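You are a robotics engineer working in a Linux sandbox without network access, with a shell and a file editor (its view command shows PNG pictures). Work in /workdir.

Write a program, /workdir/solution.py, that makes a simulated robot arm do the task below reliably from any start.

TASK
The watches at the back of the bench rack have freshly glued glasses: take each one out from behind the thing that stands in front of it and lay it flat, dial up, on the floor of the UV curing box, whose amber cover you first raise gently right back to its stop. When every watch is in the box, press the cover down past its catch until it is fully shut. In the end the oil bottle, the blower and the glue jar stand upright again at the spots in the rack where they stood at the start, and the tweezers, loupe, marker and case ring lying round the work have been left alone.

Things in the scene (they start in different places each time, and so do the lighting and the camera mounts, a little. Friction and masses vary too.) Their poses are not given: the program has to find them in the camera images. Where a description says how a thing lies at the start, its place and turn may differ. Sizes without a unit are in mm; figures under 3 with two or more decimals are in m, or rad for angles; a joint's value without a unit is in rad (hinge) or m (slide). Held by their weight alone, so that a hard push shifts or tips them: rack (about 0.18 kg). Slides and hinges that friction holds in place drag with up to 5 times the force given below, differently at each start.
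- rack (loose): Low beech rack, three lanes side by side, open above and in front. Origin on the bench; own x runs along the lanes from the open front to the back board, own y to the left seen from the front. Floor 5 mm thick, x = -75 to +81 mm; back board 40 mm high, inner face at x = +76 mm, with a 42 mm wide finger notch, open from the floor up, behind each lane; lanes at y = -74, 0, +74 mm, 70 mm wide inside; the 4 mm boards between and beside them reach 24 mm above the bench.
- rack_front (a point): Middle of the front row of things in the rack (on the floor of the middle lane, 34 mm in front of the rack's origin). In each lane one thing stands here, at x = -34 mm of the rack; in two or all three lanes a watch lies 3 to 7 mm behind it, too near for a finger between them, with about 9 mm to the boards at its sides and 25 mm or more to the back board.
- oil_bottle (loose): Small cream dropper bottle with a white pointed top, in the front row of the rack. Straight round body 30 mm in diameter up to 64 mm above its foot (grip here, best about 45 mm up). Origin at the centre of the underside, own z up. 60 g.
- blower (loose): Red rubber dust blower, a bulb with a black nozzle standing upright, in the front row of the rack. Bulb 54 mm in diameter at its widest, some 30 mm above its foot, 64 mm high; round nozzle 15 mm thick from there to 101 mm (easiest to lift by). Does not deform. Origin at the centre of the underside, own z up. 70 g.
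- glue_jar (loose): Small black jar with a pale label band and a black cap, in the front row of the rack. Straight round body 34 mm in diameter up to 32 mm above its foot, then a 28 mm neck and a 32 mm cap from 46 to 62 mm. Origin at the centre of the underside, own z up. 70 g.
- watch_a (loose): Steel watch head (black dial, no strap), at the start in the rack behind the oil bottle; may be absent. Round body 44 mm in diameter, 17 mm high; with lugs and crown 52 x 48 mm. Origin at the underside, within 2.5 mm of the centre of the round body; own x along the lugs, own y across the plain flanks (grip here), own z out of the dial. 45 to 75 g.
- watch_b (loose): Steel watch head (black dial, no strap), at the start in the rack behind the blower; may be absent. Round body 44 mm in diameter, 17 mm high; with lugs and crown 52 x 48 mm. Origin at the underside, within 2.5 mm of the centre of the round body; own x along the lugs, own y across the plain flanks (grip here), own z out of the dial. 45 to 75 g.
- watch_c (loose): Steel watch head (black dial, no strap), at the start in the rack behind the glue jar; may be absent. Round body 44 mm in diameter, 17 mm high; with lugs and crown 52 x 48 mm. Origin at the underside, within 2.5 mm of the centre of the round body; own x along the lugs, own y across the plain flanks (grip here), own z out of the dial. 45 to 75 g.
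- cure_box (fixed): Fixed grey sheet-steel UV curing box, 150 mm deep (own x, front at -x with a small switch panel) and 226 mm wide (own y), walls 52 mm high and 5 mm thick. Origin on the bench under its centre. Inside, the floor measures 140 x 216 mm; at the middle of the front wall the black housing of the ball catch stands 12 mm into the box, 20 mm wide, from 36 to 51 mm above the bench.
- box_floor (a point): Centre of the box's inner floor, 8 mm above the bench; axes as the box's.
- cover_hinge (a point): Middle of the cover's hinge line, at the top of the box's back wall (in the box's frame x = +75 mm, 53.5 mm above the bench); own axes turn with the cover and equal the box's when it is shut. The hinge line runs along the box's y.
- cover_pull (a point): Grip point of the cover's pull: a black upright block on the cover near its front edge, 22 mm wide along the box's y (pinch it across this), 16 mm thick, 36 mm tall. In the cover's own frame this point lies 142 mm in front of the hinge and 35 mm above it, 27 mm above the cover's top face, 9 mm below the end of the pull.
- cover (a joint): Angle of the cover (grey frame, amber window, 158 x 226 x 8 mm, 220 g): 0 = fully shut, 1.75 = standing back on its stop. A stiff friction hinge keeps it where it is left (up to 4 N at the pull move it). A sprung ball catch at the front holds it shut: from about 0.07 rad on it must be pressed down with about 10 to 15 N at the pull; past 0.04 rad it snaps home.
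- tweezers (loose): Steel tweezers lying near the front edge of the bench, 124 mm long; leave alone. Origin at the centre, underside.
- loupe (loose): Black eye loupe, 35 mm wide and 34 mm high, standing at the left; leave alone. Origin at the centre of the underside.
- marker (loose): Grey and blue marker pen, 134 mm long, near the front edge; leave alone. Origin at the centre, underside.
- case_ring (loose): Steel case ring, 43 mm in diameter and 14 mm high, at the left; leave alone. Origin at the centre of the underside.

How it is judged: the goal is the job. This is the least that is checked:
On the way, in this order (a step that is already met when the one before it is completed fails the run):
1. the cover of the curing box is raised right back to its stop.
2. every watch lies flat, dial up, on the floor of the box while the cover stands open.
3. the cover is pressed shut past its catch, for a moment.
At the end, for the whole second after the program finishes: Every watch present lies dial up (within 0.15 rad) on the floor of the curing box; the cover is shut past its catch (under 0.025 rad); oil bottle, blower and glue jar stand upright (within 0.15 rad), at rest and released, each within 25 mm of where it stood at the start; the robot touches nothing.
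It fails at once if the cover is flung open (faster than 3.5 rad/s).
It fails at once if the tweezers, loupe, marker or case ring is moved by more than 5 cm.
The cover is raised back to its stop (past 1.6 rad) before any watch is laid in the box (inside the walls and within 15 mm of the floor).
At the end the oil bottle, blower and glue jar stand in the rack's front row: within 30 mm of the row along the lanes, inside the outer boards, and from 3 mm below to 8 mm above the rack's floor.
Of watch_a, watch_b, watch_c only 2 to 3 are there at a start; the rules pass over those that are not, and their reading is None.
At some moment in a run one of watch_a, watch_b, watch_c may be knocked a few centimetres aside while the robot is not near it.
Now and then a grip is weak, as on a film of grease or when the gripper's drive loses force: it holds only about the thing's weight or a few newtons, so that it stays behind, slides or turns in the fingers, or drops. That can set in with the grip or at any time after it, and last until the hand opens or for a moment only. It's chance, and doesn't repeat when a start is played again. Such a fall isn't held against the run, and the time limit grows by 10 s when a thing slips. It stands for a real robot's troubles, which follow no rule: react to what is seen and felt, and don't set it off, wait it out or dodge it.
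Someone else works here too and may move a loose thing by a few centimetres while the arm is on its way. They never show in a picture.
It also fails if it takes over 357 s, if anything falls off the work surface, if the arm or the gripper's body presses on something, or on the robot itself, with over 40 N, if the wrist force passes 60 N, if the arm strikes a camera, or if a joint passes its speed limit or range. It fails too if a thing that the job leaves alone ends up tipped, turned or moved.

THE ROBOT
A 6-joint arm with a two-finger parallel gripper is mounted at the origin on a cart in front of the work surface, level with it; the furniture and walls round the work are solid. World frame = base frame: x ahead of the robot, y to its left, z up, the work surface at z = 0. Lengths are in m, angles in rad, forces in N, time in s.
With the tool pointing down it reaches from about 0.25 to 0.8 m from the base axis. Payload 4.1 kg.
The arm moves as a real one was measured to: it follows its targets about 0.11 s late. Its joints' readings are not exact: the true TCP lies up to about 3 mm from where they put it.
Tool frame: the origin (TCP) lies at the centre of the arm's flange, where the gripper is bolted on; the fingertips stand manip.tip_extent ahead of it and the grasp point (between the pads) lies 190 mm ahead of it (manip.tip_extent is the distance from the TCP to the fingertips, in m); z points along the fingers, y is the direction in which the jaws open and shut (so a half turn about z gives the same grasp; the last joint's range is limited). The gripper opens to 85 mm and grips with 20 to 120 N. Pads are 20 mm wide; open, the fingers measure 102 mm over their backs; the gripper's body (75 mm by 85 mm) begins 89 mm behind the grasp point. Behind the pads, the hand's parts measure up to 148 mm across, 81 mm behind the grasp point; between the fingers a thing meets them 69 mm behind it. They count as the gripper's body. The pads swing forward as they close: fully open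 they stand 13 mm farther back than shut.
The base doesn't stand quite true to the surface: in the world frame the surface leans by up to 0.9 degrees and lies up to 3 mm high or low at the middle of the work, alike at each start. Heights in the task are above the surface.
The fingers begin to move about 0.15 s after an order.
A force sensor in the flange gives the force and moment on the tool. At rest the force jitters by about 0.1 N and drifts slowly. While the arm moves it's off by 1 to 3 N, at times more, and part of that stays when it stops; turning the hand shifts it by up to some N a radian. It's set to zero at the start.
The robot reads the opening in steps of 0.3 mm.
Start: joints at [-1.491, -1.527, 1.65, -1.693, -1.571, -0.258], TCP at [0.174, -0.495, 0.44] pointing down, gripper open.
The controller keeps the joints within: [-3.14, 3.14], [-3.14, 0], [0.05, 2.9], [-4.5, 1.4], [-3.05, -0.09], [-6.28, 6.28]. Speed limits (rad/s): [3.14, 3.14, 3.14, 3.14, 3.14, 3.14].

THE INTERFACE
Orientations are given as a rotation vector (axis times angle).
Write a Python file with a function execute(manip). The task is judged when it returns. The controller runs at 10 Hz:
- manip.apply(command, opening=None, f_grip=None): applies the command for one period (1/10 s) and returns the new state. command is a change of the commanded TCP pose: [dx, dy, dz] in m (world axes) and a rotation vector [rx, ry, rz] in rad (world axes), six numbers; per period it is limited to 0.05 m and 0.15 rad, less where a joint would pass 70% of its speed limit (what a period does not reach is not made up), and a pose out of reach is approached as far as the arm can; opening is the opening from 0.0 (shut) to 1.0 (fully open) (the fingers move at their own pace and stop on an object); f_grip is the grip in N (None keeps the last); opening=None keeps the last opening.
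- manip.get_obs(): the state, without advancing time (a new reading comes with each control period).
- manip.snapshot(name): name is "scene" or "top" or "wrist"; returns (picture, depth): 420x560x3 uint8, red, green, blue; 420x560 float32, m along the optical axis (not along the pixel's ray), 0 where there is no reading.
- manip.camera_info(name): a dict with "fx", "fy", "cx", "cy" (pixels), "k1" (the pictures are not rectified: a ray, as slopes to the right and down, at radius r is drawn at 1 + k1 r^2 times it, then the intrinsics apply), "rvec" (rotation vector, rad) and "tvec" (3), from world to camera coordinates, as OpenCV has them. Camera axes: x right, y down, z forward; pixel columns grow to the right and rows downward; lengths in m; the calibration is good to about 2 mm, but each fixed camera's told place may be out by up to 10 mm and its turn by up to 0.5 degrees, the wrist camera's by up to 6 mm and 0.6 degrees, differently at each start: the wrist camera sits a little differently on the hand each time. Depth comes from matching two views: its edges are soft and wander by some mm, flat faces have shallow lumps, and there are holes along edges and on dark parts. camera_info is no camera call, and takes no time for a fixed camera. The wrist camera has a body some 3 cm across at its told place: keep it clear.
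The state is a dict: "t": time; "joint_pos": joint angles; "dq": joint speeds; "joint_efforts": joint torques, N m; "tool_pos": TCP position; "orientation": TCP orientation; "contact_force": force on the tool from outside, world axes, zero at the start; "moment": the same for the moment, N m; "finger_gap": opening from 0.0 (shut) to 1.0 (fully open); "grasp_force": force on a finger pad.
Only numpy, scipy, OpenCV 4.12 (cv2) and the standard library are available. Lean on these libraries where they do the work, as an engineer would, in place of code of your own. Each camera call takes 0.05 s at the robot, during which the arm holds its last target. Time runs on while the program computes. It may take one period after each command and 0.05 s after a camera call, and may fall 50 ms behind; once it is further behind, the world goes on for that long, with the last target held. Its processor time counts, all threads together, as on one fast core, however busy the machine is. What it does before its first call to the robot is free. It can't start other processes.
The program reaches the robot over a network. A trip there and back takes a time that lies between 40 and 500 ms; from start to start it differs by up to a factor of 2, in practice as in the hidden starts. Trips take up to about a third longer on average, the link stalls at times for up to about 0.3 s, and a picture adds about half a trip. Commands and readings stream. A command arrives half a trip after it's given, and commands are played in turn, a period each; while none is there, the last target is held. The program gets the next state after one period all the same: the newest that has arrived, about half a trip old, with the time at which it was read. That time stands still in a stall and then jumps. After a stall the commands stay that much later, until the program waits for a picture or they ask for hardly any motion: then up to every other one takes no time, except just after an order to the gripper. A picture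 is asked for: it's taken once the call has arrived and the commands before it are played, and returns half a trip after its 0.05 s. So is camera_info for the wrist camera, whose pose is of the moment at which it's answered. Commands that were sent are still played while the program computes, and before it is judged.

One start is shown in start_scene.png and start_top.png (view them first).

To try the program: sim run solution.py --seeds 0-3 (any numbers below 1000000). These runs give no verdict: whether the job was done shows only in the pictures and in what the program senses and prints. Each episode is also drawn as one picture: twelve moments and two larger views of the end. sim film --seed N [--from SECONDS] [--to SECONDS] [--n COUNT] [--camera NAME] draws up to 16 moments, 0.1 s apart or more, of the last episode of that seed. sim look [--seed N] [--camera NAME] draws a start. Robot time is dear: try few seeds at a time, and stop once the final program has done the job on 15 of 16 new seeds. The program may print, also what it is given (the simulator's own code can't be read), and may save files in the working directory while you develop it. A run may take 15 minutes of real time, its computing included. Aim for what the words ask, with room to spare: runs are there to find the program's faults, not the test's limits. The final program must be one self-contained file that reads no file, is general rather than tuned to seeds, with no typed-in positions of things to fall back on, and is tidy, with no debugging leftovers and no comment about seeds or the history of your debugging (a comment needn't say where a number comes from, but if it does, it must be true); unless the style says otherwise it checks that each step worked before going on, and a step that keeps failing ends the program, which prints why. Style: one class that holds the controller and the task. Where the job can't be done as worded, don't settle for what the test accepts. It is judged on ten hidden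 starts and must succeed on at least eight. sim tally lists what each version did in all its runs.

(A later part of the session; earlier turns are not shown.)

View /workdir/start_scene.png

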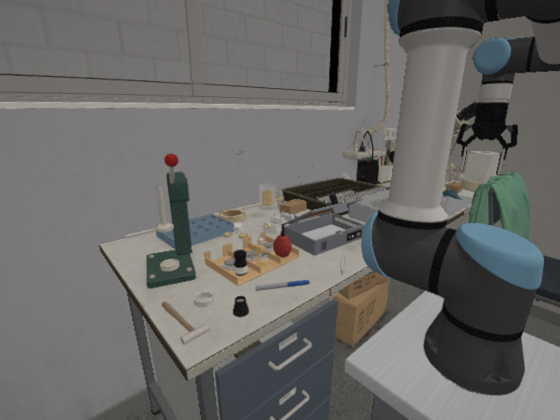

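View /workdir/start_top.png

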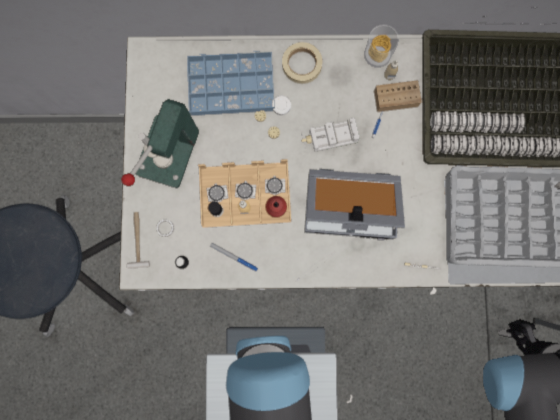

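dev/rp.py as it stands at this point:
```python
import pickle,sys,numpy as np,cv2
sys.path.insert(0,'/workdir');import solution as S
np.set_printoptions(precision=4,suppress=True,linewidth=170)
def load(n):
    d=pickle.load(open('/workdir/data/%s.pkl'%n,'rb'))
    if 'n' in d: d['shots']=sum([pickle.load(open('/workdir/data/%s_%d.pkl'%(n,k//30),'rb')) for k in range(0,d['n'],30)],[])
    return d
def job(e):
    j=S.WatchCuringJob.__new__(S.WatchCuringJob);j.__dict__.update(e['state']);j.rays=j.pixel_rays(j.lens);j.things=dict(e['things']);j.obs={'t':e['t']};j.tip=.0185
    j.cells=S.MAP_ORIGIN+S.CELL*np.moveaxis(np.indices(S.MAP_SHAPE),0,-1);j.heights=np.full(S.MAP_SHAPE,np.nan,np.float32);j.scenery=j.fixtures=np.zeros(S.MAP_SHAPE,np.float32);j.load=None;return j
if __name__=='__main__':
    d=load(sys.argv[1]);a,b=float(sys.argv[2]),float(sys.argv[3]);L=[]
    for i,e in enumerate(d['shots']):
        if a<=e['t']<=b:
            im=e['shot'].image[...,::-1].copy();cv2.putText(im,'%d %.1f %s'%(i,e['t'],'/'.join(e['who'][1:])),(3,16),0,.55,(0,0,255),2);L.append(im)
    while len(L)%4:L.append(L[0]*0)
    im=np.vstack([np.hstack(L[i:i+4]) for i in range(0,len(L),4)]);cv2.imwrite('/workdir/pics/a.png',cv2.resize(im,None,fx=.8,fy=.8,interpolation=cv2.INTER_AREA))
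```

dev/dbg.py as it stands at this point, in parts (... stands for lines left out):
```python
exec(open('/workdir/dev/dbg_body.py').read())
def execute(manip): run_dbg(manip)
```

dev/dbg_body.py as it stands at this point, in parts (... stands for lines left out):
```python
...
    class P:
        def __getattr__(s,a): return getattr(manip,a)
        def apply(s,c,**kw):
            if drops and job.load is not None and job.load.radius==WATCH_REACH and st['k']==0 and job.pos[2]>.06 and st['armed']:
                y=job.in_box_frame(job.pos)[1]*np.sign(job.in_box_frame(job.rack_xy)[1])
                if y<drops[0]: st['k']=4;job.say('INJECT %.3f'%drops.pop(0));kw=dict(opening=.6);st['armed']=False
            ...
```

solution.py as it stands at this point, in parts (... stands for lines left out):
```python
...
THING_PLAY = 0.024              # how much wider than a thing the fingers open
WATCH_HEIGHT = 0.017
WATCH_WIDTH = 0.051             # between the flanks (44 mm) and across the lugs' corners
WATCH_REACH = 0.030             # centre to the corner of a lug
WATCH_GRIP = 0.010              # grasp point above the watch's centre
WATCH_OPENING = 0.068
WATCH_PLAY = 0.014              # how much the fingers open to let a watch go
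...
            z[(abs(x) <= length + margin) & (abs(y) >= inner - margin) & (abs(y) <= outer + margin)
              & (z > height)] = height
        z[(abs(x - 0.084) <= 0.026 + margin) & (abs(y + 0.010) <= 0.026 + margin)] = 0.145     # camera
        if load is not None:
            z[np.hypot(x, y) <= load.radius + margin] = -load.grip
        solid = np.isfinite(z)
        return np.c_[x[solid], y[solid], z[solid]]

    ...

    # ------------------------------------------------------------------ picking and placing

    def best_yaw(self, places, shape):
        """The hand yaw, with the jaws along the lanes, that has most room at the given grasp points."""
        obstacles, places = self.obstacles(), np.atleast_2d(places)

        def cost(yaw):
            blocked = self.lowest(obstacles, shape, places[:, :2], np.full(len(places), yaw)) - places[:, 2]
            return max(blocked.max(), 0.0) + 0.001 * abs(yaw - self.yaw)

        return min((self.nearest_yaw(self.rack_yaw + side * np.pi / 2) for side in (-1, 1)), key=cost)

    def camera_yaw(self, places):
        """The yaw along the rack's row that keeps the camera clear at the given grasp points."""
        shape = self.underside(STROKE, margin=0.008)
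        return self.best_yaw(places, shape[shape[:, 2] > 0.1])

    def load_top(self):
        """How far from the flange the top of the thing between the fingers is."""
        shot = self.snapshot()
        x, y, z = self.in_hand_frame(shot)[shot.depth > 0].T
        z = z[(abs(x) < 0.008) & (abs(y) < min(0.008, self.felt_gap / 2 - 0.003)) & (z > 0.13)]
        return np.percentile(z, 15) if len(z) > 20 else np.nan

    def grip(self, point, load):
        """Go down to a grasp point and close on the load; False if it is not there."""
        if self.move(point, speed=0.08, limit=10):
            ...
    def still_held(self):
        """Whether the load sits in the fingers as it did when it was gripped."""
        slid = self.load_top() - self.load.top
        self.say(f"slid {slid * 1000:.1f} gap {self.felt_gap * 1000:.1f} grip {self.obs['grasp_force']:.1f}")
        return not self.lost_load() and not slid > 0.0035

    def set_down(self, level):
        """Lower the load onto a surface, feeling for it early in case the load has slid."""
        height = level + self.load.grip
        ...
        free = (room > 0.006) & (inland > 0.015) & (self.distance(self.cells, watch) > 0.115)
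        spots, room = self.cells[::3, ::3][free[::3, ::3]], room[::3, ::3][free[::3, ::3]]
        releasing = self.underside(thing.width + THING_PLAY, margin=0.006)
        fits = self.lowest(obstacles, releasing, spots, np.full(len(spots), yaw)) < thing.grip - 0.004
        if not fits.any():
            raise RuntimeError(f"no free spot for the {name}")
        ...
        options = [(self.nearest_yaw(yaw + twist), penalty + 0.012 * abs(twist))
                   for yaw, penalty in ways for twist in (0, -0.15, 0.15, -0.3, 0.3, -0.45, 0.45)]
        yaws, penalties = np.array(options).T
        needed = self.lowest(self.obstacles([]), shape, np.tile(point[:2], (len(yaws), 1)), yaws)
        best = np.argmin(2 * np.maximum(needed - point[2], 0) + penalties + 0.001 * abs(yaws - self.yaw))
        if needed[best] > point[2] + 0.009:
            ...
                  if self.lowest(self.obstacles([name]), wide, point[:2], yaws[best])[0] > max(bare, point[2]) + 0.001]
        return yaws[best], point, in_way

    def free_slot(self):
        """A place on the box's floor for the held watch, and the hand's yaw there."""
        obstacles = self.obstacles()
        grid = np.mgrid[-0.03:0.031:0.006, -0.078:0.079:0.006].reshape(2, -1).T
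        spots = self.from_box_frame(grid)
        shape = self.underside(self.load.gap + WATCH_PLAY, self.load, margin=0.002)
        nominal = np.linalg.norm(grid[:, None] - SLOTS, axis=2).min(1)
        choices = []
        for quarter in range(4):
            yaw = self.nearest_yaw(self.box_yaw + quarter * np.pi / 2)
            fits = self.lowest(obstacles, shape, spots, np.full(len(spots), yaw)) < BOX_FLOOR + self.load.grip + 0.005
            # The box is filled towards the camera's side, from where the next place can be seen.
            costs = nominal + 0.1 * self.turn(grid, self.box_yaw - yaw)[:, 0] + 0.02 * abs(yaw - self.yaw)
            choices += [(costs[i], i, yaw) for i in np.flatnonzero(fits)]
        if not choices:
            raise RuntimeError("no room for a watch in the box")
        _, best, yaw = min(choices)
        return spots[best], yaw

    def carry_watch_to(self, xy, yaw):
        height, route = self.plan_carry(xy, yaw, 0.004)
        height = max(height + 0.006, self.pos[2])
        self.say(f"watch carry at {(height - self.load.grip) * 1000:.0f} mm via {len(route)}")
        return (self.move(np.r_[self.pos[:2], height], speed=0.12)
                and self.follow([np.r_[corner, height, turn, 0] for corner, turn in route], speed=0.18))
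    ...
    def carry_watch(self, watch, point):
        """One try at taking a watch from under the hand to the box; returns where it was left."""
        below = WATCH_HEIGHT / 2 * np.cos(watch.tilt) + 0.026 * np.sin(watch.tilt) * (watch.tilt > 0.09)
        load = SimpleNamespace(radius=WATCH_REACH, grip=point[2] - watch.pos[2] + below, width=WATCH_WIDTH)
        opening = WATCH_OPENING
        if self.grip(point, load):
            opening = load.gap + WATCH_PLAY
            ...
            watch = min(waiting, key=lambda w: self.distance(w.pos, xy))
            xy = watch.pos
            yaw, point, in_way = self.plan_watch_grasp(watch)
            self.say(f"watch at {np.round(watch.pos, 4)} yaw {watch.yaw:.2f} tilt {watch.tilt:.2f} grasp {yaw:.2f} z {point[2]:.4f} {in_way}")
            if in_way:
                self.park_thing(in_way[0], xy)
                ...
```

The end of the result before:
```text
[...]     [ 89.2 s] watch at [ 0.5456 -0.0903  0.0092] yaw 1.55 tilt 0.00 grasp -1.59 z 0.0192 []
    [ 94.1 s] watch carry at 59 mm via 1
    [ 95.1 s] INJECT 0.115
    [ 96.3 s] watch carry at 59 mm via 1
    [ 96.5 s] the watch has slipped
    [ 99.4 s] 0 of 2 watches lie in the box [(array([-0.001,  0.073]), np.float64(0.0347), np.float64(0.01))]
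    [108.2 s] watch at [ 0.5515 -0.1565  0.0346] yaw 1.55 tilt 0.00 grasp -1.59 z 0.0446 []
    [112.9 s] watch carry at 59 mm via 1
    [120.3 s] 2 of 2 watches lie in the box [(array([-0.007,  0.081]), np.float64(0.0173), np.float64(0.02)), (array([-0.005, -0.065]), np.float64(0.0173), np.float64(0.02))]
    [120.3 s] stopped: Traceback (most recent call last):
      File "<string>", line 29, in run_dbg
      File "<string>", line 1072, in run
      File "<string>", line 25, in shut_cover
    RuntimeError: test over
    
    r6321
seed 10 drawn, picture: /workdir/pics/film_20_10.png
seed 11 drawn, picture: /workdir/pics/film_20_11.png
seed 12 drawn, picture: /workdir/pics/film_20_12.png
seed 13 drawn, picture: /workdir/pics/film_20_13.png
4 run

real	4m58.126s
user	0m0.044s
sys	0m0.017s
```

```bash
cd /workdir; python3 dev/rp.py r5568 60 125; cp pics/a.png pics/b.png; python3 dev/rp.py r5726 78 112
```

View /workdir/pics/b.png

View /workdir/pics/a.png

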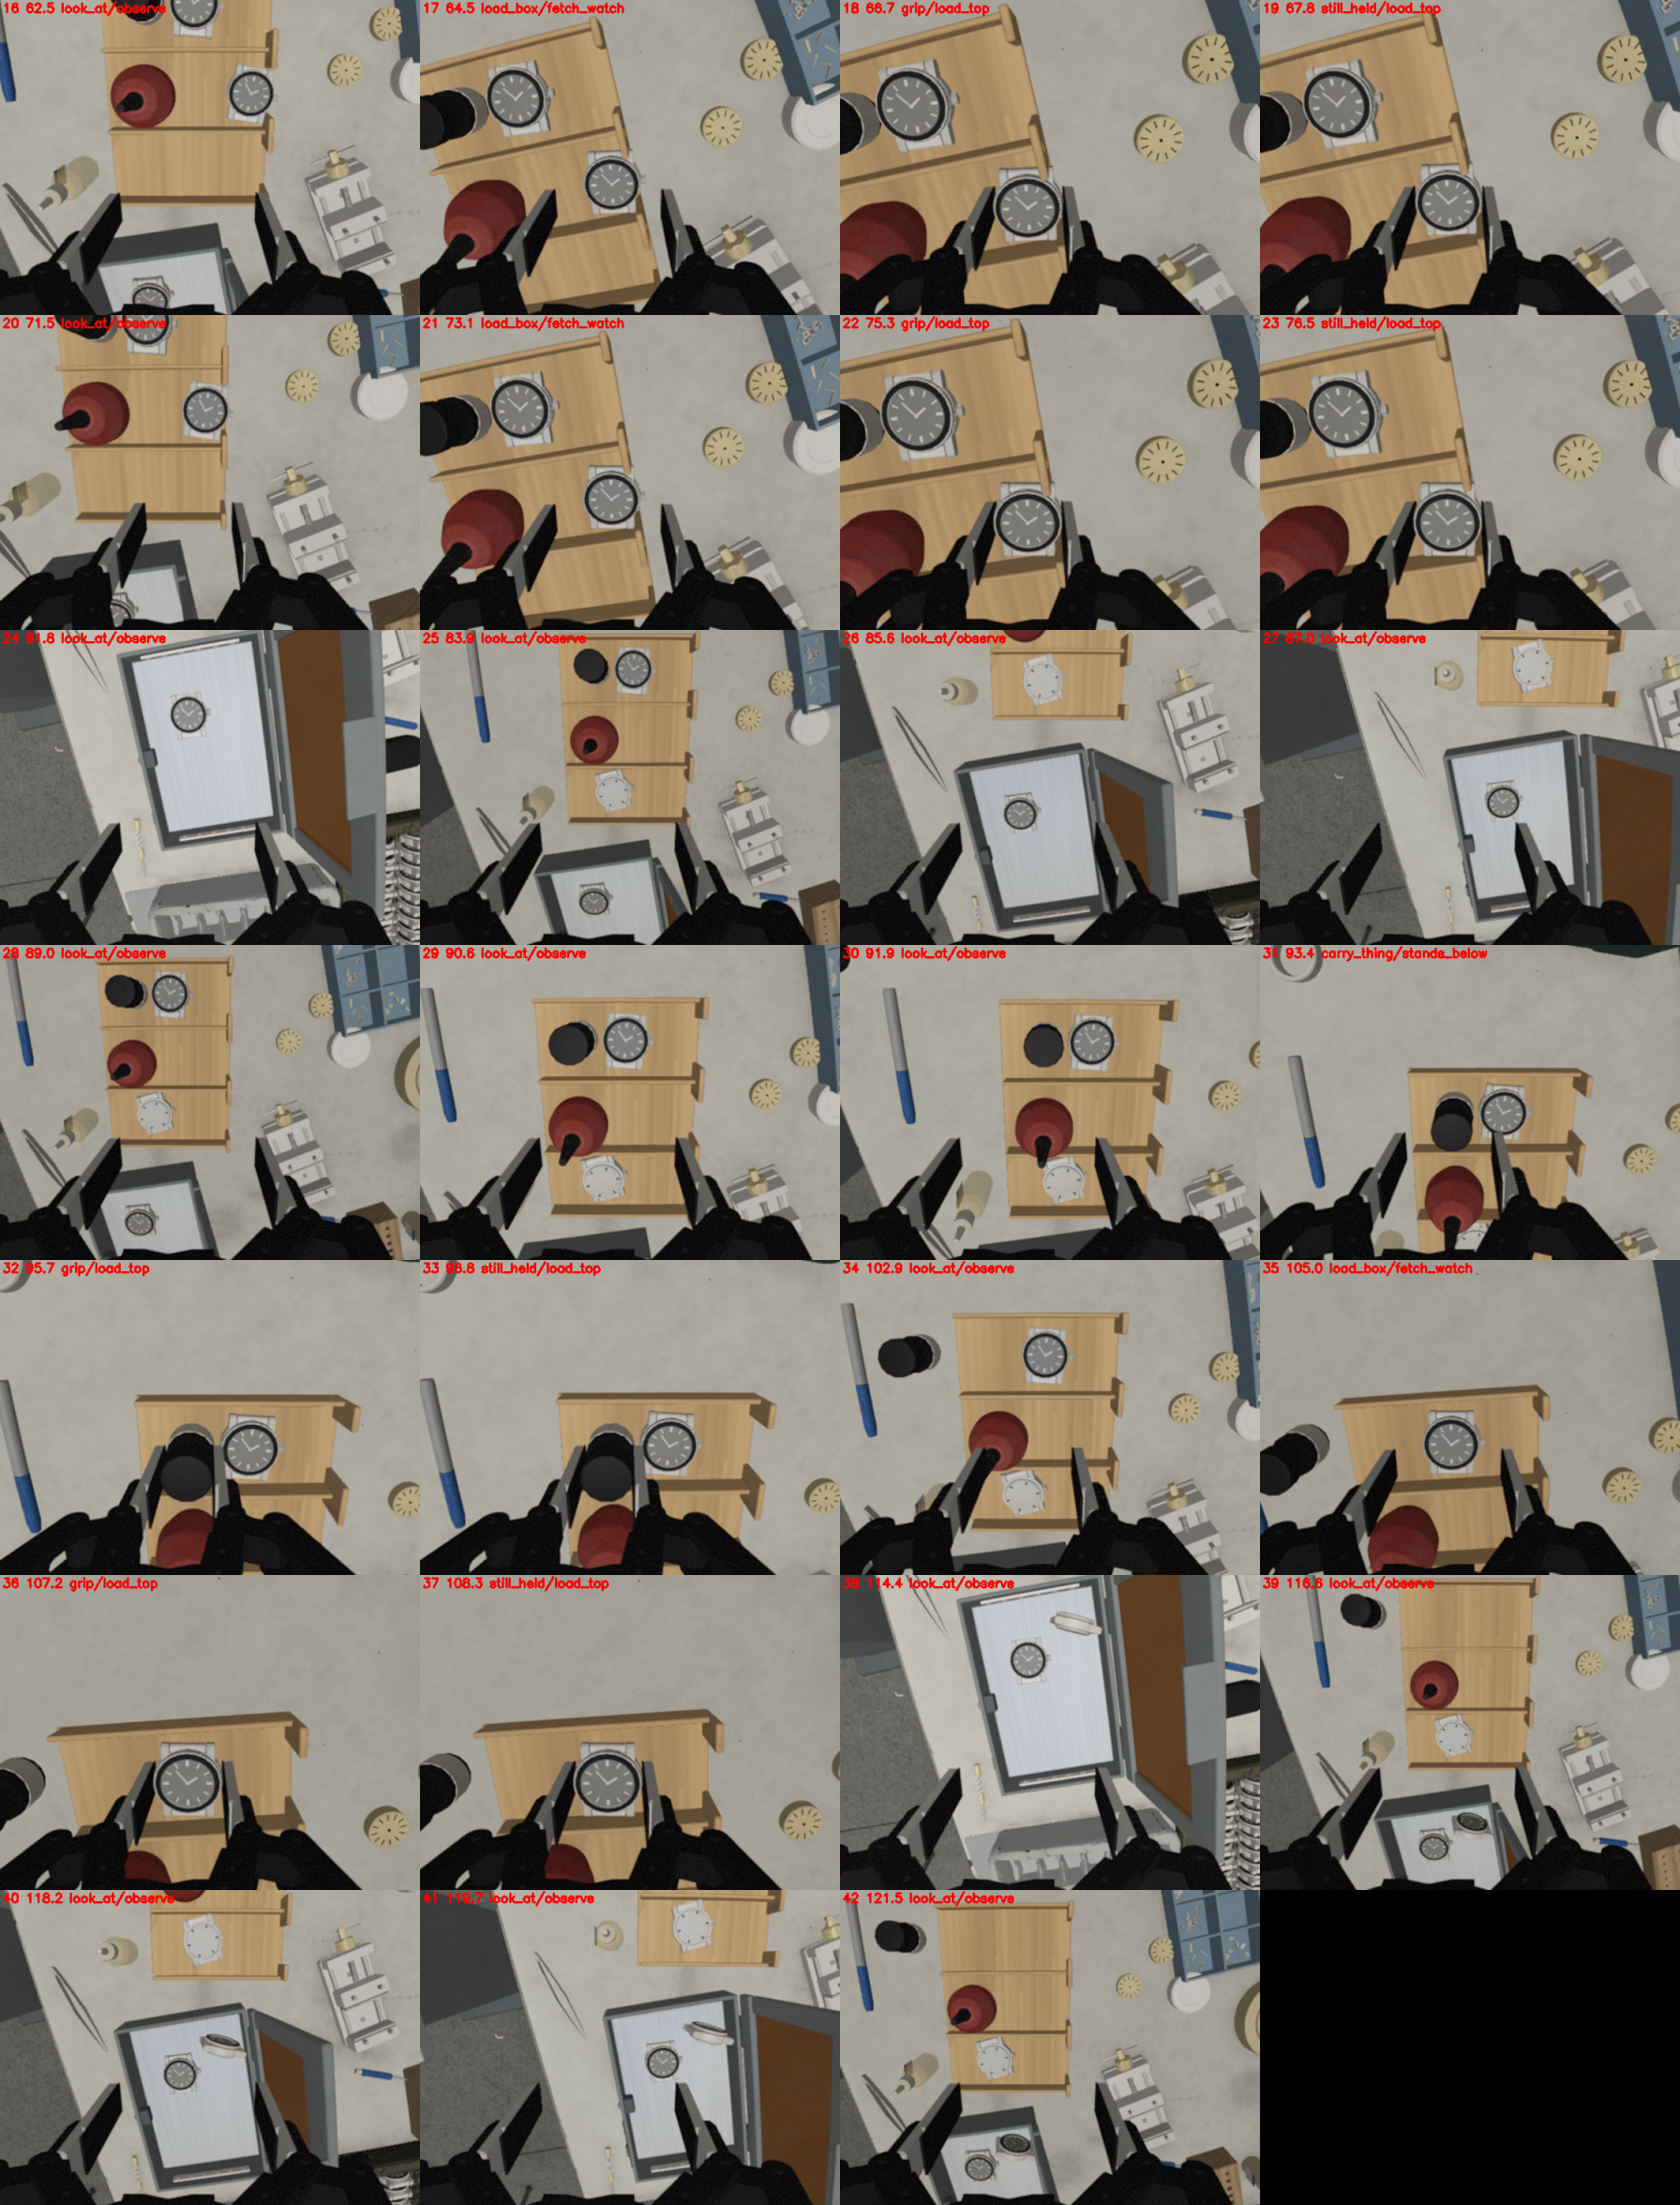

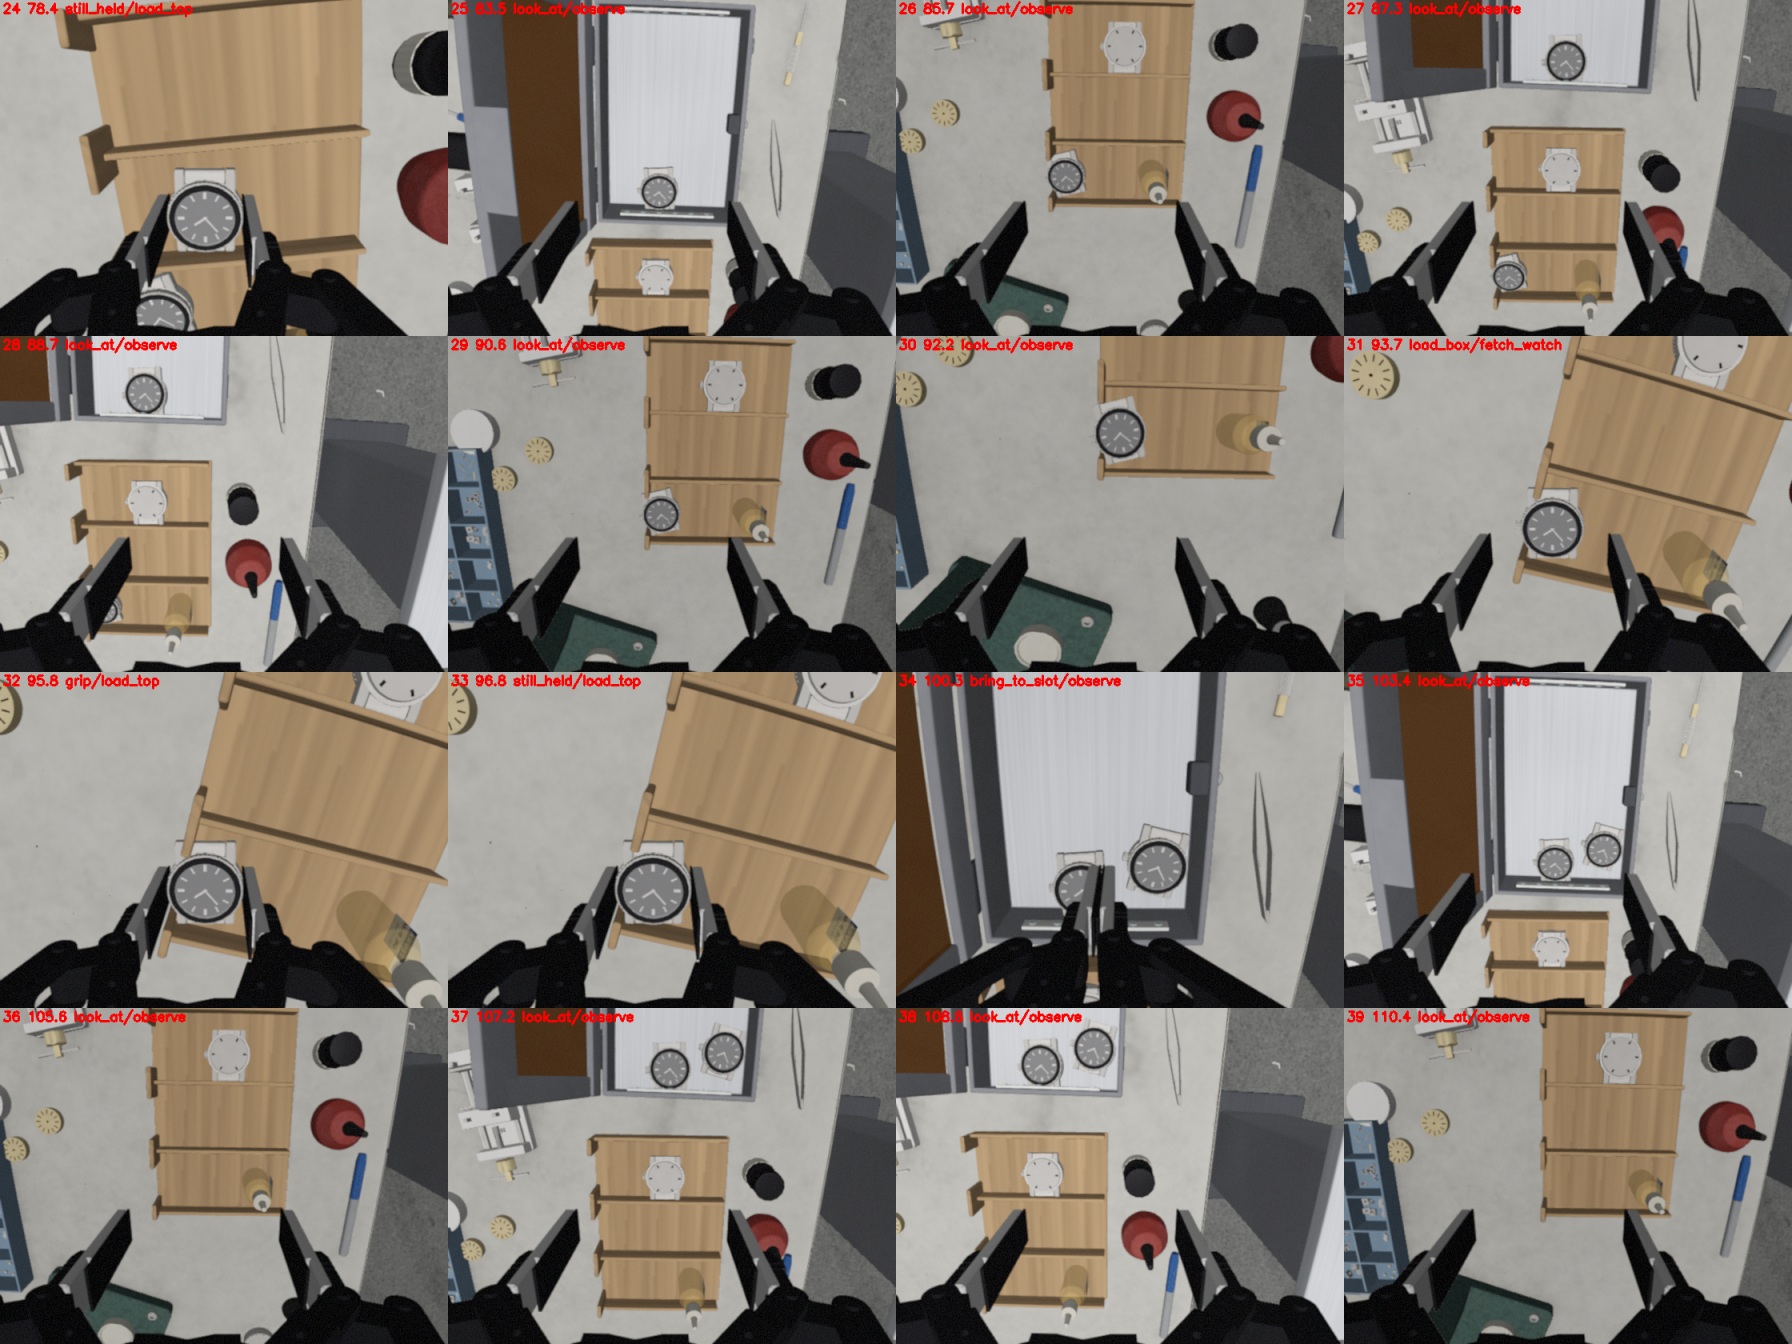

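```bash
cd /workdir; python3 - <<'E'
import re
s=open('solution.py').read()
def rep(a,b):
    global s
    assert s.count(a)==1,a
    s=s.replace(a,b)
def between(a,b,new):
    global s
    i=s.index(a);j=s.index(b,i);s=s[:i]+new+s[j:]
rep("""        if load is not None:
            z[np.hypot(x, y) <= load.radius + margin] = -load.grip
""","""        if hasattr(load, "lugs"):
            z[self.watch_outline(np.dstack([x, y]), load.lugs, margin + 0.002)] = -load.grip
        elif load is not None:
            z[np.hypot(x, y) <= load.radius + margin] = -load.grip
""")
rep("""        load = SimpleNamespace(radius=WATCH_REACH, grip=point[2] - watch.pos[2] + below, width=WATCH_WIDTH)
""","""        load = SimpleNamespace(lugs=watch.yaw - self.yaw, grip=point[2] - watch.pos[2] + below, width=WATCH_WIDTH)
""")
rep("WATCH_REACH = 0.030             # centre to the corner of a lug\n","")
between("    def free_slot","    def carry_watch_to",'''    def free_slot(self):
        """A place on the box's floor for the held watch, and the hand's yaw there."""
        obstacles = self.obstacles()
        grid = np.mgrid[-0.042:0.031:0.006, -0.078:0.079:0.003].reshape(2, -1).T
        spots = self.from_box_frame(grid)
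        nominal = np.linalg.norm(grid[:, None] - SLOTS, axis=2).min(1)
        # The map draws everything a few mm too large, so a crowded box can be tried without margin.
        for margin in (0.002, 0.0, -0.002):
            shape, choices = self.underside(self.load.gap + WATCH_PLAY, self.load, margin), []
            for quarter in range(4):
                yaw = self.nearest_yaw(self.box_yaw + quarter * np.pi / 2)
                needed = self.lowest(obstacles, shape, spots, yaw)
                # The box is filled towards the camera's side, from where the next place can be seen.
                costs = nominal + 0.1 * self.turn(grid, self.box_yaw - yaw)[:, 0] + 0.02 * abs(yaw - self.yaw)
                choices += [(costs[i], i, yaw) for i in np.flatnonzero(needed < BOX_FLOOR + self.load.grip + 0.005)]
            if choices:
                _, best, yaw = min(choices)
                return spots[best], yaw
        raise RuntimeError("no room for a watch in the box")

''')
rep("spots, np.full(len(spots), yaw))","spots, yaw)")
rep("places[:, :2], np.full(len(places), yaw))","places[:, :2], yaw)")
rep("np.tile(point[:2], (len(yaws), 1)), yaws)","point[:2], yaws)")
between("    def best_yaw","    def load_top",'''    def camera_yaw(self, places):
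        """The yaw, with the jaws along the lanes, that keeps the camera clear at the given grasp points."""
        obstacles, places = self.obstacles(), np.atleast_2d(places)
        shape = self.underside(STROKE, margin=0.008)
        camera = shape[shape[:, 2] > 0.1]

        def cost(yaw):
            blocked = self.lowest(obstacles, camera, places[:, :2], yaw) - places[:, 2]
            return max(blocked.max(), 0.0) + 0.001 * abs(yaw - self.yaw)

        return min((self.nearest_yaw(self.rack_yaw + side * np.pi / 2) for side in (-1, 1)), key=cost)

''')
between("""        self.say(f"slid""","    def set_down",'''        if slid > 0.0035 or self.lost_load() or self.obs["grasp_force"] < 0.5 * GRIP:
            self.say("the grip does not hold")
            return False
        return True

''')
for pat in (r'f"\{name\}: carry',r'f"watch carry at',r'f"watch at ',r'f"hinge '):
    s,n=re.subn(r' *self\.say\('+pat+r'.*\n','',s);assert n==1,pat
s,n=re.subn(r'watches lie in the box " \+ str.*\n','watches lie in the box")\n',s);assert n==1
open('solution.py','w').write(s)
s=open('dev/dbg_body.py').read().replace("job.load.radius==WATCH_REACH","hasattr(job.load,'lugs')");open('dev/dbg_body.py','w').write(s)
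E
wc solution.py; awk 'length>120{print NR": "length}' solution.py; sed -n '600,1100p' solution.py
```

```text
 1079  6046 55537 solution.py
194: 123
482: 123
498: 124
516: 121
632: 138
        tops = self.rasterise(view.points[steel], z[steel])
        solid = cv2.morphologyEx(np.isfinite(tops).astype(np.uint8), cv2.MORPH_CLOSE, self.disc(0.002))
        inset = cv2.distanceTransform(solid, cv2.DIST_L2, 5) * CELL
        peaks = (inset == cv2.dilate(inset, self.disc(0.012))) & (inset > 0.009) & (inset < 0.034)
        points, watches = view.points[view.ok].astype(float), []
        for xy in self.cells[peaks]:
            if self.distance(xy, self.rack_xy) < 0.5 and all(self.distance(xy, w.pos) > 0.025 for w in watches):
                watch = self.fit_watch(view, points[(abs(points[:, :2] - xy) < 0.05).all(1)], xy)
                if watch and all(self.distance(watch.pos, w.pos) > 0.025 for w in watches):
                    watches.append(watch)
        return watches

    def fit_watch(self, view, points, xy):
        """Fit the dark bezel ring, then the lugs, near a place; None if no watch lies there."""
        pitch, turns = 0.0005, np.linspace(0, 2 * np.pi, 48, endpoint=False)
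        radius = np.hypot(*np.mgrid[-46:47, -46:47]) * pitch
        ring = np.exp(-((radius - BEZEL_RADIUS) / 0.0012) ** 2)
        rim = np.exp(-((radius - BEZEL_RADIUS) / 0.0025) ** 2)
        kernel = (rim / rim.sum() - ring / ring.sum()).astype(np.float32)
        for _ in range(2):
            face = points[self.distance(points, xy) < 0.013]
            if len(face) < 60:
                return None
            centre, normal = self.fit_plane(face)
            if normal[2] < 0.4:
                return None
            patch, grid = self.rectify(view, centre, normal, 76, pitch)
            patch = np.log(patch + 10)
            response = cv2.matchTemplate(patch, kernel, cv2.TM_CCORR)
            row, col = np.add(np.unravel_index(response.argmax(), response.shape), 46)
            top = grid[row, col]
            xy = top[:2]
        inside, on, outside = (ndimage.map_coordinates(patch, [row + r / pitch * np.cos(turns), col + r / pitch * np.sin(turns)], order=1)
                               for r in BEZEL_RADIUS + np.array([-0.003, 0.0, 0.0025]))
        contrast = np.percentile(np.minimum(inside, outside) - on, 35)
        if contrast < 0.08:
            return None
        away, drop = self.distance(points, top), (top - points) @ normal
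        band = (away > 0.023) & (away < 0.030)
        offsets, raised = points[band, :2] - xy, np.where((drop[band] < 0.012) & (drop[band] > 0), 1, -1)
        yaws = np.arange(0, np.pi, 0.05)
        scores = [raised[self.watch_outline(offsets, yaw, 0.001)].mean() for yaw in yaws]
        yaw = yaws[ndimage.gaussian_filter1d(np.nan_to_num(scores), 1.5, mode="wrap").argmax()]
        return SimpleNamespace(pos=top - WATCH_HEIGHT / 2 * normal, yaw=yaw, tilt=np.arccos(normal[2]),
                               downhill=np.arctan2(normal[1], normal[0]))

    def is_laid(self, watch):
        return bool((abs(self.in_box_frame(watch.pos)) < [0.06, 0.098]).all()
                    and abs(watch.pos[2] - WATCH_HEIGHT / 2 - BOX_FLOOR) < 0.004 and watch.tilt < 0.09)

    # ------------------------------------------------------------------ the cover

    def swing_cover(self):
        """Grip the pull and raise the cover as far as the wrist can follow in one go."""
        stages = int(np.ceil((COVER_STOP - self.cover) / 0.76))
        sweep = (COVER_STOP + 0.01 - self.cover) / stages       # a little over, to seat it on the stop
        tilt = max(0.1 - sweep, -0.66) if stages == 1 else -0.4
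        angle, yaw = self.cover, self.box_yaw
        pull = self.on_cover(PULL, angle)
        backward = Rotation.from_euler("ZY", [yaw, tilt]).apply(UP)
        self.set_gap(0.05, wait=False)
        if self.move(pull + 0.06 * backward, yaw, tilt) and self.move(pull, yaw, tilt, speed=0.08, limit=12):
            self.settle()
            rest = self.force
            self.set_gap(0.0, grip=PULL_GRIP)
            if self.has_hold_of(0.022, 0.005):
                self.follow_hinge(angle, angle + sweep, rest)
            self.set_gap(0.05)
        self.move(self.pos + 0.06 * Rotation.from_euler("ZY", [yaw, self.tilt]).apply(UP), tilt=self.tilt, limit=np.inf)

    def follow_hinge(self, angle, goal, rest):
        """Lead the gripped pull round the hinge, giving way to forces across its path."""
        lag = angle - self.tilt
        give = np.zeros(3)
        rate = 0.0
        while angle < goal and self.felt_gap > 0.012:
            rate = min(rate + 0.004, 0.025, 0.004 + 0.15 * (goal - angle))
            angle = min(goal, angle + rate)
            frame = Rotation.from_euler("ZY", [self.box_yaw, self.tilt + lag])
            force = frame.inv().apply(self.force - rest)
            outward = PULL / np.linalg.norm(PULL)
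            give += 1.0e-5 * (force @ outward) * outward + [0, 3e-5 * force[1], 0]
            self.step(self.on_cover(PULL + give, angle), self.box_yaw, angle - lag)
            if np.linalg.norm(force) > 42:
                self.say("the cover resists")
                break
        self.hold(3)

    def open_cover(self):
        for _ in range(7):
            if self.cover > COVER_STOP - 0.03:
                return self.say(f"cover stands open at {self.cover:.2f} rad")
            self.swing_cover()
            self.measure_cover(self.develop(self.snapshot()))
        raise RuntimeError(f"cannot raise the cover beyond {self.cover:.2f} rad")

    def press_cover(self):
        """Lead the cover down with the shut fingertips on its frame and press it home."""
        def hand_at(angle):
            return self.on_cover(PRESS_POINT, angle) + np.r_[self.turn([0.010, 0], self.box_yaw), self.tip]

        angle, lever = self.cover + 0.11, -PRESS_POINT[0]
        self.set_gap(0.0, wait=False)
        self.travel(hand_at(angle) + 0.03 * UP, self.box_yaw)
        if self.move(hand_at(angle), speed=0.08, limit=12):
            self.settle()
            rest, rate = self.force, 0.0
            while angle > 0.02 and np.linalg.norm(self.force - rest) < 36:
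                rate = min(rate + 0.005, 0.04, max(0.004, 0.08 * angle))
                angle -= rate
                self.step(hand_at(angle), self.yaw, 0.0)
            # The readings come too late to stop a steady push, so the last part goes step by step.
            while -0.04 < angle < 0.15:
                self.settle()
                self.hold(2)
                pressed = np.linalg.norm(self.force - rest)
                reached = angle + (self.obs["tool_pos"] - self.tcp)[2] / lever
                if pressed > (24 if reached < 0.015 else 41):
                    break
                angle -= np.clip((34 - pressed) / ARM_STIFFNESS, 0.0004, 0.0015) / lever
                self.step(hand_at(angle), self.yaw, 0.0)
        self.move(hand_at(max(angle, 0.0) + 0.1), limit=np.inf)
        self.set_gap(STROKE, wait=False)
        self.rise(self.pos[2] + 0.06)

    def shut_cover(self):
        for _ in range(4):
            self.press_cover()
            self.move(np.r_[self.from_box_frame([-0.03, 0]), max(self.pos[2], 0.2)])
            view = self.develop(self.snapshot())
            self.measure_cover(view)
            if self.cover < 0.1:
                self.cover = np.arccos(self.find_window(view)[2][2])
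            if self.cover < 0.018:
                return self.say(f"cover is shut ({self.cover:.3f} rad)")
        raise RuntimeError(f"the cover stays open at {self.cover:.2f} rad")

    # ------------------------------------------------------------------ picking and placing

    def camera_yaw(self, places):
        """The yaw, with the jaws along the lanes, that keeps the camera clear at the given grasp points."""
        obstacles, places = self.obstacles(), np.atleast_2d(places)
        shape = self.underside(STROKE, margin=0.008)
        camera = shape[shape[:, 2] > 0.1]

        def cost(yaw):
            blocked = self.lowest(obstacles, camera, places[:, :2], yaw) - places[:, 2]
            return max(blocked.max(), 0.0) + 0.001 * abs(yaw - self.yaw)

        return min((self.nearest_yaw(self.rack_yaw + side * np.pi / 2) for side in (-1, 1)), key=cost)

    def load_top(self):
        """How far from the flange the top of the thing between the fingers is."""
        shot = self.snapshot()
        x, y, z = self.in_hand_frame(shot)[shot.depth > 0].T
        z = z[(abs(x) < 0.008) & (abs(y) < min(0.008, self.felt_gap / 2 - 0.003)) & (z > 0.13)]
        return np.percentile(z, 15) if len(z) > 20 else np.nan

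    def grip(self, point, load):
        """Go down to a grasp point and close on the load; False if it is not there."""
        if self.move(point, speed=0.08, limit=10):
            self.set_gap(0.0)
            if self.has_hold_of(load.width, 0.012):
                load.gap = self.gap = self.felt_gap
                load.top = self.load_top()
                self.load = load
                return True
        return False

    def still_held(self):
        """Whether the load sits in the fingers as it did when it was gripped."""
        slid = self.load_top() - self.load.top
        if slid > 0.0035 or self.lost_load() or self.obs["grasp_force"] < 0.5 * GRIP:
            self.say("the grip does not hold")
            return False
        return True

    def set_down(self, level):
        """Lower the load onto a surface, feeling for it early in case the load has slid."""
        height = level + self.load.grip
        self.move(np.r_[self.pos[:2], min(self.pos[2], height + 0.011)], speed=0.06, limit=7)
        self.lower_to_touch(height - 0.0005)

    def release(self, opening, clear):
        """Let go and lift the fingers to a clear height."""
        self.load = None
        self.set_gap(opening)
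        self.rise(clear)

    def parking_spot(self, name, watch, yaw):
        """A free spot of bench that the thing can reach low down, out of the way of the watch."""
        thing, foot = THINGS[name], self.things[name]
        obstacles = self.obstacles([other for other in self.things if other != name])
        unseen = np.isnan(self.heights)
        speck = unseen & (ndimage.uniform_filter(unseen.astype(float), 5) < 0.3)
        bare = (speck | (abs(self.heights) < 0.0028)) & (self.obstacles() < 0.0045)
        bare &= (abs(self.in_box_frame(self.cells)) > [0.095, 0.118]).any(-1)
        room = ndimage.distance_transform_edt(bare) * CELL - thing.radius
        inland = ndimage.distance_transform_edt(~(self.heights < -0.01)) * CELL - thing.radius
        free = (room > 0.006) & (inland > 0.015) & (self.distance(self.cells, watch) > 0.115)
        spots, room = self.cells[::3, ::3][free[::3, ::3]], room[::3, ::3][free[::3, ::3]]
        releasing = self.underside(thing.width + THING_PLAY, margin=0.006)
        fits = self.lowest(obstacles, releasing, spots, yaw) < thing.grip - 0.004
        if not fits.any():
            raise RuntimeError(f"no free spot for the {name}")
        spots, costs = spots[fits], (self.distance(spots, foot) + 4 * np.maximum(0.014 - room, 0))[fits]
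        carrying = self.underside(thing.width, thing)
        best = min(np.argsort(costs)[:160:2], key=lambda i: costs[i] + 3 * self.lowest_along(
            obstacles, carrying, [foot[:2], spots[i]], [yaw, yaw]))
        return np.r_[spots[best], 0.0]

    def locate_thing(self, name, yaw):
        """Look at a front-row thing from above, from higher up if it is not where it was."""
        for height in (0.13, 0.24):
            for _ in range(2):
                expected = self.things[name]
                if name not in self.look_at(expected, yaw, height).things:
                    break
                if self.distance(self.things[name], expected) < 0.02:
                    return self.things[name]
        raise RuntimeError(f"cannot find the {name} standing upright")

    def stands_below(self, foot):
        """Whether the front-row thing is still under the hovering hand."""
        view = self.develop(self.snapshot())
        points = view.points[view.ok & (view.points[..., 2] > foot[2] + 0.055)]
        points = points[self.distance(points, foot) < 0.04]
        if len(points) > 20 and self.distance(np.median(points, axis=0), foot) < 0.011:
            return True
        self.say("the thing has moved")
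        return False

    def carry_thing(self, name, goal, yaw):
        """One try at taking a front-row thing to a goal, barely off the ground."""
        thing, foot = THINGS[name], self.things[name]
        opening, clear = thing.width + THING_PLAY, foot[2] + thing.profile[-1][1] + self.tip + 0.02
        self.set_gap(opening, wait=False)
        self.travel(np.r_[foot[:2], clear], yaw)
        load = SimpleNamespace(radius=thing.radius, grip=thing.grip, width=thing.width)
        if self.stands_below(foot) and self.grip(foot + thing.grip * UP, load):
            del self.things[name]
            self.heights[self.distance(self.cells, foot) < thing.radius + 0.008] = foot[2]
            height, route = self.plan_carry(goal[:2], yaw, 0.0)
            height = max(height + 0.004, foot[2] + thing.grip + 0.007)
            level = foot[2]
            if self.move(np.r_[foot[:2], height], speed=0.06) and self.still_held():
                if self.follow([np.r_[xy, height, turn, 0] for xy, turn in route], speed=0.1, limit=10):
                    level = goal[2]
            self.set_down(level)
            self.things[name] = np.r_[self.pos[:2], level]
        self.release(opening, clear)

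    def park_thing(self, name, watch):
        """Take a front-row thing out of the way of a watch."""
        yaw = self.camera_yaw(self.things[name] + THINGS[name].grip * UP)
        self.locate_thing(name, yaw)
        self.carry_thing(name, self.parking_spot(name, watch, yaw), yaw)

    def put_thing(self, name, goal):
        """Bring a front-row thing to a goal and see that it stands there."""
        lift = THINGS[name].grip * UP
        for _ in range(5):
            yaw = self.camera_yaw([self.things[name] + lift, goal + lift])
            miss = self.distance(self.locate_thing(name, yaw), goal)
            if miss < 0.008:
                return self.say(f"{name} stands {miss * 1000:.0f} mm from its goal")
            self.carry_thing(name, goal, yaw)
        raise RuntimeError(f"cannot move the {name}")

    def plan_watch_grasp(self, watch):
        """The best hand yaw and grasp point for a watch, and the things that are in the way of it."""
        self.heights[self.watch_outline(self.cells - watch.pos[:2], watch.yaw, 0.004)] = 0.0
        shape = self.underside(WATCH_OPENING, margin=0.001)
        point = watch.pos + WATCH_GRIP * UP
        if watch.tilt < 0.2:
            ways = [(watch.yaw + quarter * np.pi / 2, 0.006 * (quarter % 2)) for quarter in range(4)]
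        else:       # a leaning watch can only be pinched along its level diameter
            ways = [(watch.downhill, 0.0), (watch.downhill + np.pi, 0.0)]
        options = [(self.nearest_yaw(yaw + twist), penalty + 0.012 * abs(twist))
                   for yaw, penalty in ways for twist in (0, -0.15, 0.15, -0.3, 0.3, -0.45, 0.45)]
        yaws, penalties = np.array(options).T
        needed = self.lowest(self.obstacles([]), shape, point[:2], yaws)
        best = np.argmin(2 * np.maximum(needed - point[2], 0) + penalties + 0.001 * abs(yaws - self.yaw))
        if needed[best] > point[2] + 0.009:
            raise RuntimeError("no room for the fingers round a watch")
        point[2] = max(point[2], needed[best] - 0.002)
        wide = self.underside(WATCH_OPENING, margin=0.004)
        bare = self.lowest(self.obstacles([]), wide, point[:2], yaws[best])[0]
        in_way = [name for name in self.things
                  if self.lowest(self.obstacles([name]), wide, point[:2], yaws[best])[0] > max(bare, point[2]) + 0.001]
        return yaws[best], point, in_way

    def free_slot(self):
        """A place on the box's floor for the held watch, and the hand's yaw there."""
        obstacles = self.obstacles()
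        grid = np.mgrid[-0.042:0.031:0.006, -0.078:0.079:0.003].reshape(2, -1).T
        spots = self.from_box_frame(grid)
        nominal = np.linalg.norm(grid[:, None] - SLOTS, axis=2).min(1)
        # The map draws everything a few mm too large, so a crowded box can be tried without margin.
        for margin in (0.002, 0.0, -0.002):
            shape, choices = self.underside(self.load.gap + WATCH_PLAY, self.load, margin), []
            for quarter in range(4):
                yaw = self.nearest_yaw(self.box_yaw + quarter * np.pi / 2)
                needed = self.lowest(obstacles, shape, spots, yaw)
                # The box is filled towards the camera's side, from where the next place can be seen.
                costs = nominal + 0.1 * self.turn(grid, self.box_yaw - yaw)[:, 0] + 0.02 * abs(yaw - self.yaw)
                choices += [(costs[i], i, yaw) for i in np.flatnonzero(needed < BOX_FLOOR + self.load.grip + 0.005)]
            if choices:
                _, best, yaw = min(choices)
                return spots[best], yaw
        raise RuntimeError("no room for a watch in the box")

    def carry_watch_to(self, xy, yaw):
        height, route = self.plan_carry(xy, yaw, 0.004)
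        height = max(height + 0.006, self.pos[2])
        return (self.move(np.r_[self.pos[:2], height], speed=0.12)
                and self.follow([np.r_[corner, height, turn, 0] for corner, turn in route], speed=0.18))

    def bring_to_slot(self):
        """Take the held watch to above a place in the box that is seen to be free."""
        slot, yaw = self.free_slot()
        if self.laid:
            lookout = np.clip(self.in_box_frame(slot - self.turn([0.06, 0], yaw)), [-0.03, -0.072], [0.0, 0.072])
            if not self.carry_watch_to(self.from_box_frame(lookout), yaw):
                return False
            self.observe()
            slot, yaw = self.free_slot()
        return self.carry_watch_to(slot, yaw)

    def carry_watch(self, watch, point):
        """One try at taking a watch from under the hand to the box; returns where it was left."""
        below = WATCH_HEIGHT / 2 * np.cos(watch.tilt) + 0.026 * np.sin(watch.tilt) * (watch.tilt > 0.09)
        load = SimpleNamespace(lugs=watch.yaw - self.yaw, grip=point[2] - watch.pos[2] + below, width=WATCH_WIDTH)
        opening = WATCH_OPENING
        if self.grip(point, load):
            opening = load.gap + WATCH_PLAY
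            if self.move(point + 0.008 * UP, speed=0.06) and self.still_held() and self.bring_to_slot():
                self.set_down(BOX_FLOOR)
            else:
                self.say("the watch has slipped")
                self.lower_to_touch(point[2])
        left_at = self.pos + self.obs["tool_pos"] - self.tcp
        self.release(opening, self.pos[2] + 0.03)
        return left_at

    def fetch_watch(self, xy):
        """Clear the way to the watch near a place and take it to the box; False if there is none."""
        for _ in range(10):
            yaw = self.camera_yaw(np.r_[xy[:2], 0.024])
            waiting = [w for w in self.find_watches(self.look_at(xy, yaw))
                       if not self.is_laid(w) and self.distance(w.pos, xy) < 0.065]
            if not waiting:
                return False
            watch = min(waiting, key=lambda w: self.distance(w.pos, xy))
            xy = watch.pos
            yaw, point, in_way = self.plan_watch_grasp(watch)
            if in_way:
                self.park_thing(in_way[0], xy)
                continue
            self.set_gap(WATCH_OPENING, wait=False)
            self.travel(point + 0.04 * UP, yaw)
            if not any(self.distance(w.pos, xy) < 0.004 for w in self.find_watches(self.develop(self.snapshot()))):
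                self.say("the watch has moved")
                continue
            xy = self.carry_watch(watch, point)
            if (abs(self.in_box_frame(xy)) < [0.07, 0.108]).all():
                return True
        raise RuntimeError("cannot get a watch out")

    def inspect_box(self):
        centre = self.from_box_frame([0, 0])
        yaw = self.camera_yaw(np.r_[centre, 0.19])
        self.set_gap(STROKE, wait=False)
        return self.find_watches(self.look_at(centre, yaw, 0.21, 0.03))

    def inspect_rack(self):
        self.set_gap(STROKE, wait=False)
        row = self.rack_xy + self.turn([-0.025, 0], self.rack_yaw)
        return self.look_at(row, self.camera_yaw(np.r_[row, 0.2]), 0.23, 0.025)

    def search_watches(self, seen, missing):
        """Look over the rack and the bench round it until the watches not yet laid are found."""
        between = (self.rack_xy + self.from_box_frame([0, 0])) / 2
        places = [w.pos for w in seen if not self.is_laid(w)]
        for xy in (self.rack_xy, between, between - [0.08, 0], self.rack_xy + [0.05, 0]):
            if len(places) >= missing:
                break
            for watch in self.find_watches(self.look_at(xy, self.camera_yaw(np.r_[xy, 0.2]), 0.21, 0.04)):
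                if not self.is_laid(watch) and all(self.distance(watch.pos, place) > 0.025 for place in places):
                    places.append(watch.pos)
        if not places:
            raise RuntimeError("a watch is nowhere to be seen dial up")
        return places

    def restore_things(self):
        """Put back whatever does not stand at its spot, until a look at the rack shows all in place."""
        standing = self.things
        for looked in (False, True, True, True):
            astray = [name for name in reversed(self.things)
                      if name not in standing or self.distance(standing[name], self.homes[name]) > 0.012]
            if looked and not astray:
                return
            for name in astray:
                self.put_thing(name, self.homes[name])
            standing = self.inspect_rack().things
        raise RuntimeError("cannot get the front row back in order")

    # ------------------------------------------------------------------ the job

    def get_bearings(self):
        """Calibrate and find everything; returns the places of the watches."""
        window, tall = self.survey()
        xy, yaw = self.rack_xy, self.rack_yaw
        self.travel(np.r_[xy, 0.25], yaw - np.pi / 2)
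        shots = []
        for side in (1, -1):
            for turn, tilt in ((-side, 0.0), (0, -0.4), (side, 0.0)):
                self.move(np.r_[xy + [0.12 * tilt, 0], 0.21], yaw + turn * np.pi / 2, tilt)
                shots.append(self.snapshot())
            if self.calibrate(shots):
                break
            xy = xy + [0.03, 0]
        else:
            raise RuntimeError("cannot calibrate the wrist camera")
        for offset in (0.02, 0.05, -0.01):
            view = self.look_at(window, 0.0, 0.24, offset)
            if self.find_box(view):
                break
        else:
            raise RuntimeError("cannot make out the curing box")
        self.draw_scenery(tall, self.find_window(view)[1] - window)
        self.draw_box()
        self.find_rack([self.develop(shot) for shot in shots])
        watches = []
        for shot in shots:
            view = self.observe(shot)
            watches += [w for w in self.find_watches(view) if self.level_under(w.pos) > 0
                        and all(self.distance(w.pos, other.pos) > 0.036 for other in watches)]
        if len(self.things) < len(THINGS):
            self.inspect_rack()
        if len(self.things) < len(THINGS) or not watches:
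            raise RuntimeError("cannot make out what is in the rack")
        row = np.c_[self.rack_xy + self.turn(FRONT_ROW, self.rack_yaw), np.full(3, RACK_FLOOR)]
        for name, foot in self.things.items():
            spot = row[self.distance(row, foot).argmin()]
            self.homes[name] = foot if self.distance(spot, foot) < 0.008 else spot      # else pushed already
        self.say(f"{len(watches)} watches in the rack, cover at {self.cover:.2f} rad")
        return [w.pos for w in watches]

    def load_box(self, places):
        """Fetch watches until as many lie flat in the box as there were in the rack."""
        count = len(places)
        for _ in range(10):
            places.sort(key=lambda xy: self.distance(xy, self.hinge))
            if places and not self.fetch_watch(places.pop(0)):
                continue
            seen = self.inspect_box()
            self.laid = sum(self.is_laid(w) for w in seen)
            self.say(f"{self.laid} of {count} watches lie in the box")
            if self.laid >= count:
                return
            if self.laid + len(places) < count:
                places = self.search_watches(seen, count - self.laid)
        raise RuntimeError("cannot get all the watches into the box")

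    def run(self):
        places = self.get_bearings()
        self.open_cover()
        self.load_box(places)
        self.shut_cover()
        self.restore_things()
        self.say("job done")


def execute(manip):
    job = WatchCuringJob(manip)
    try:
        job.run()
    except RuntimeError as error:
        job.say(f"stopped: {error}")
```

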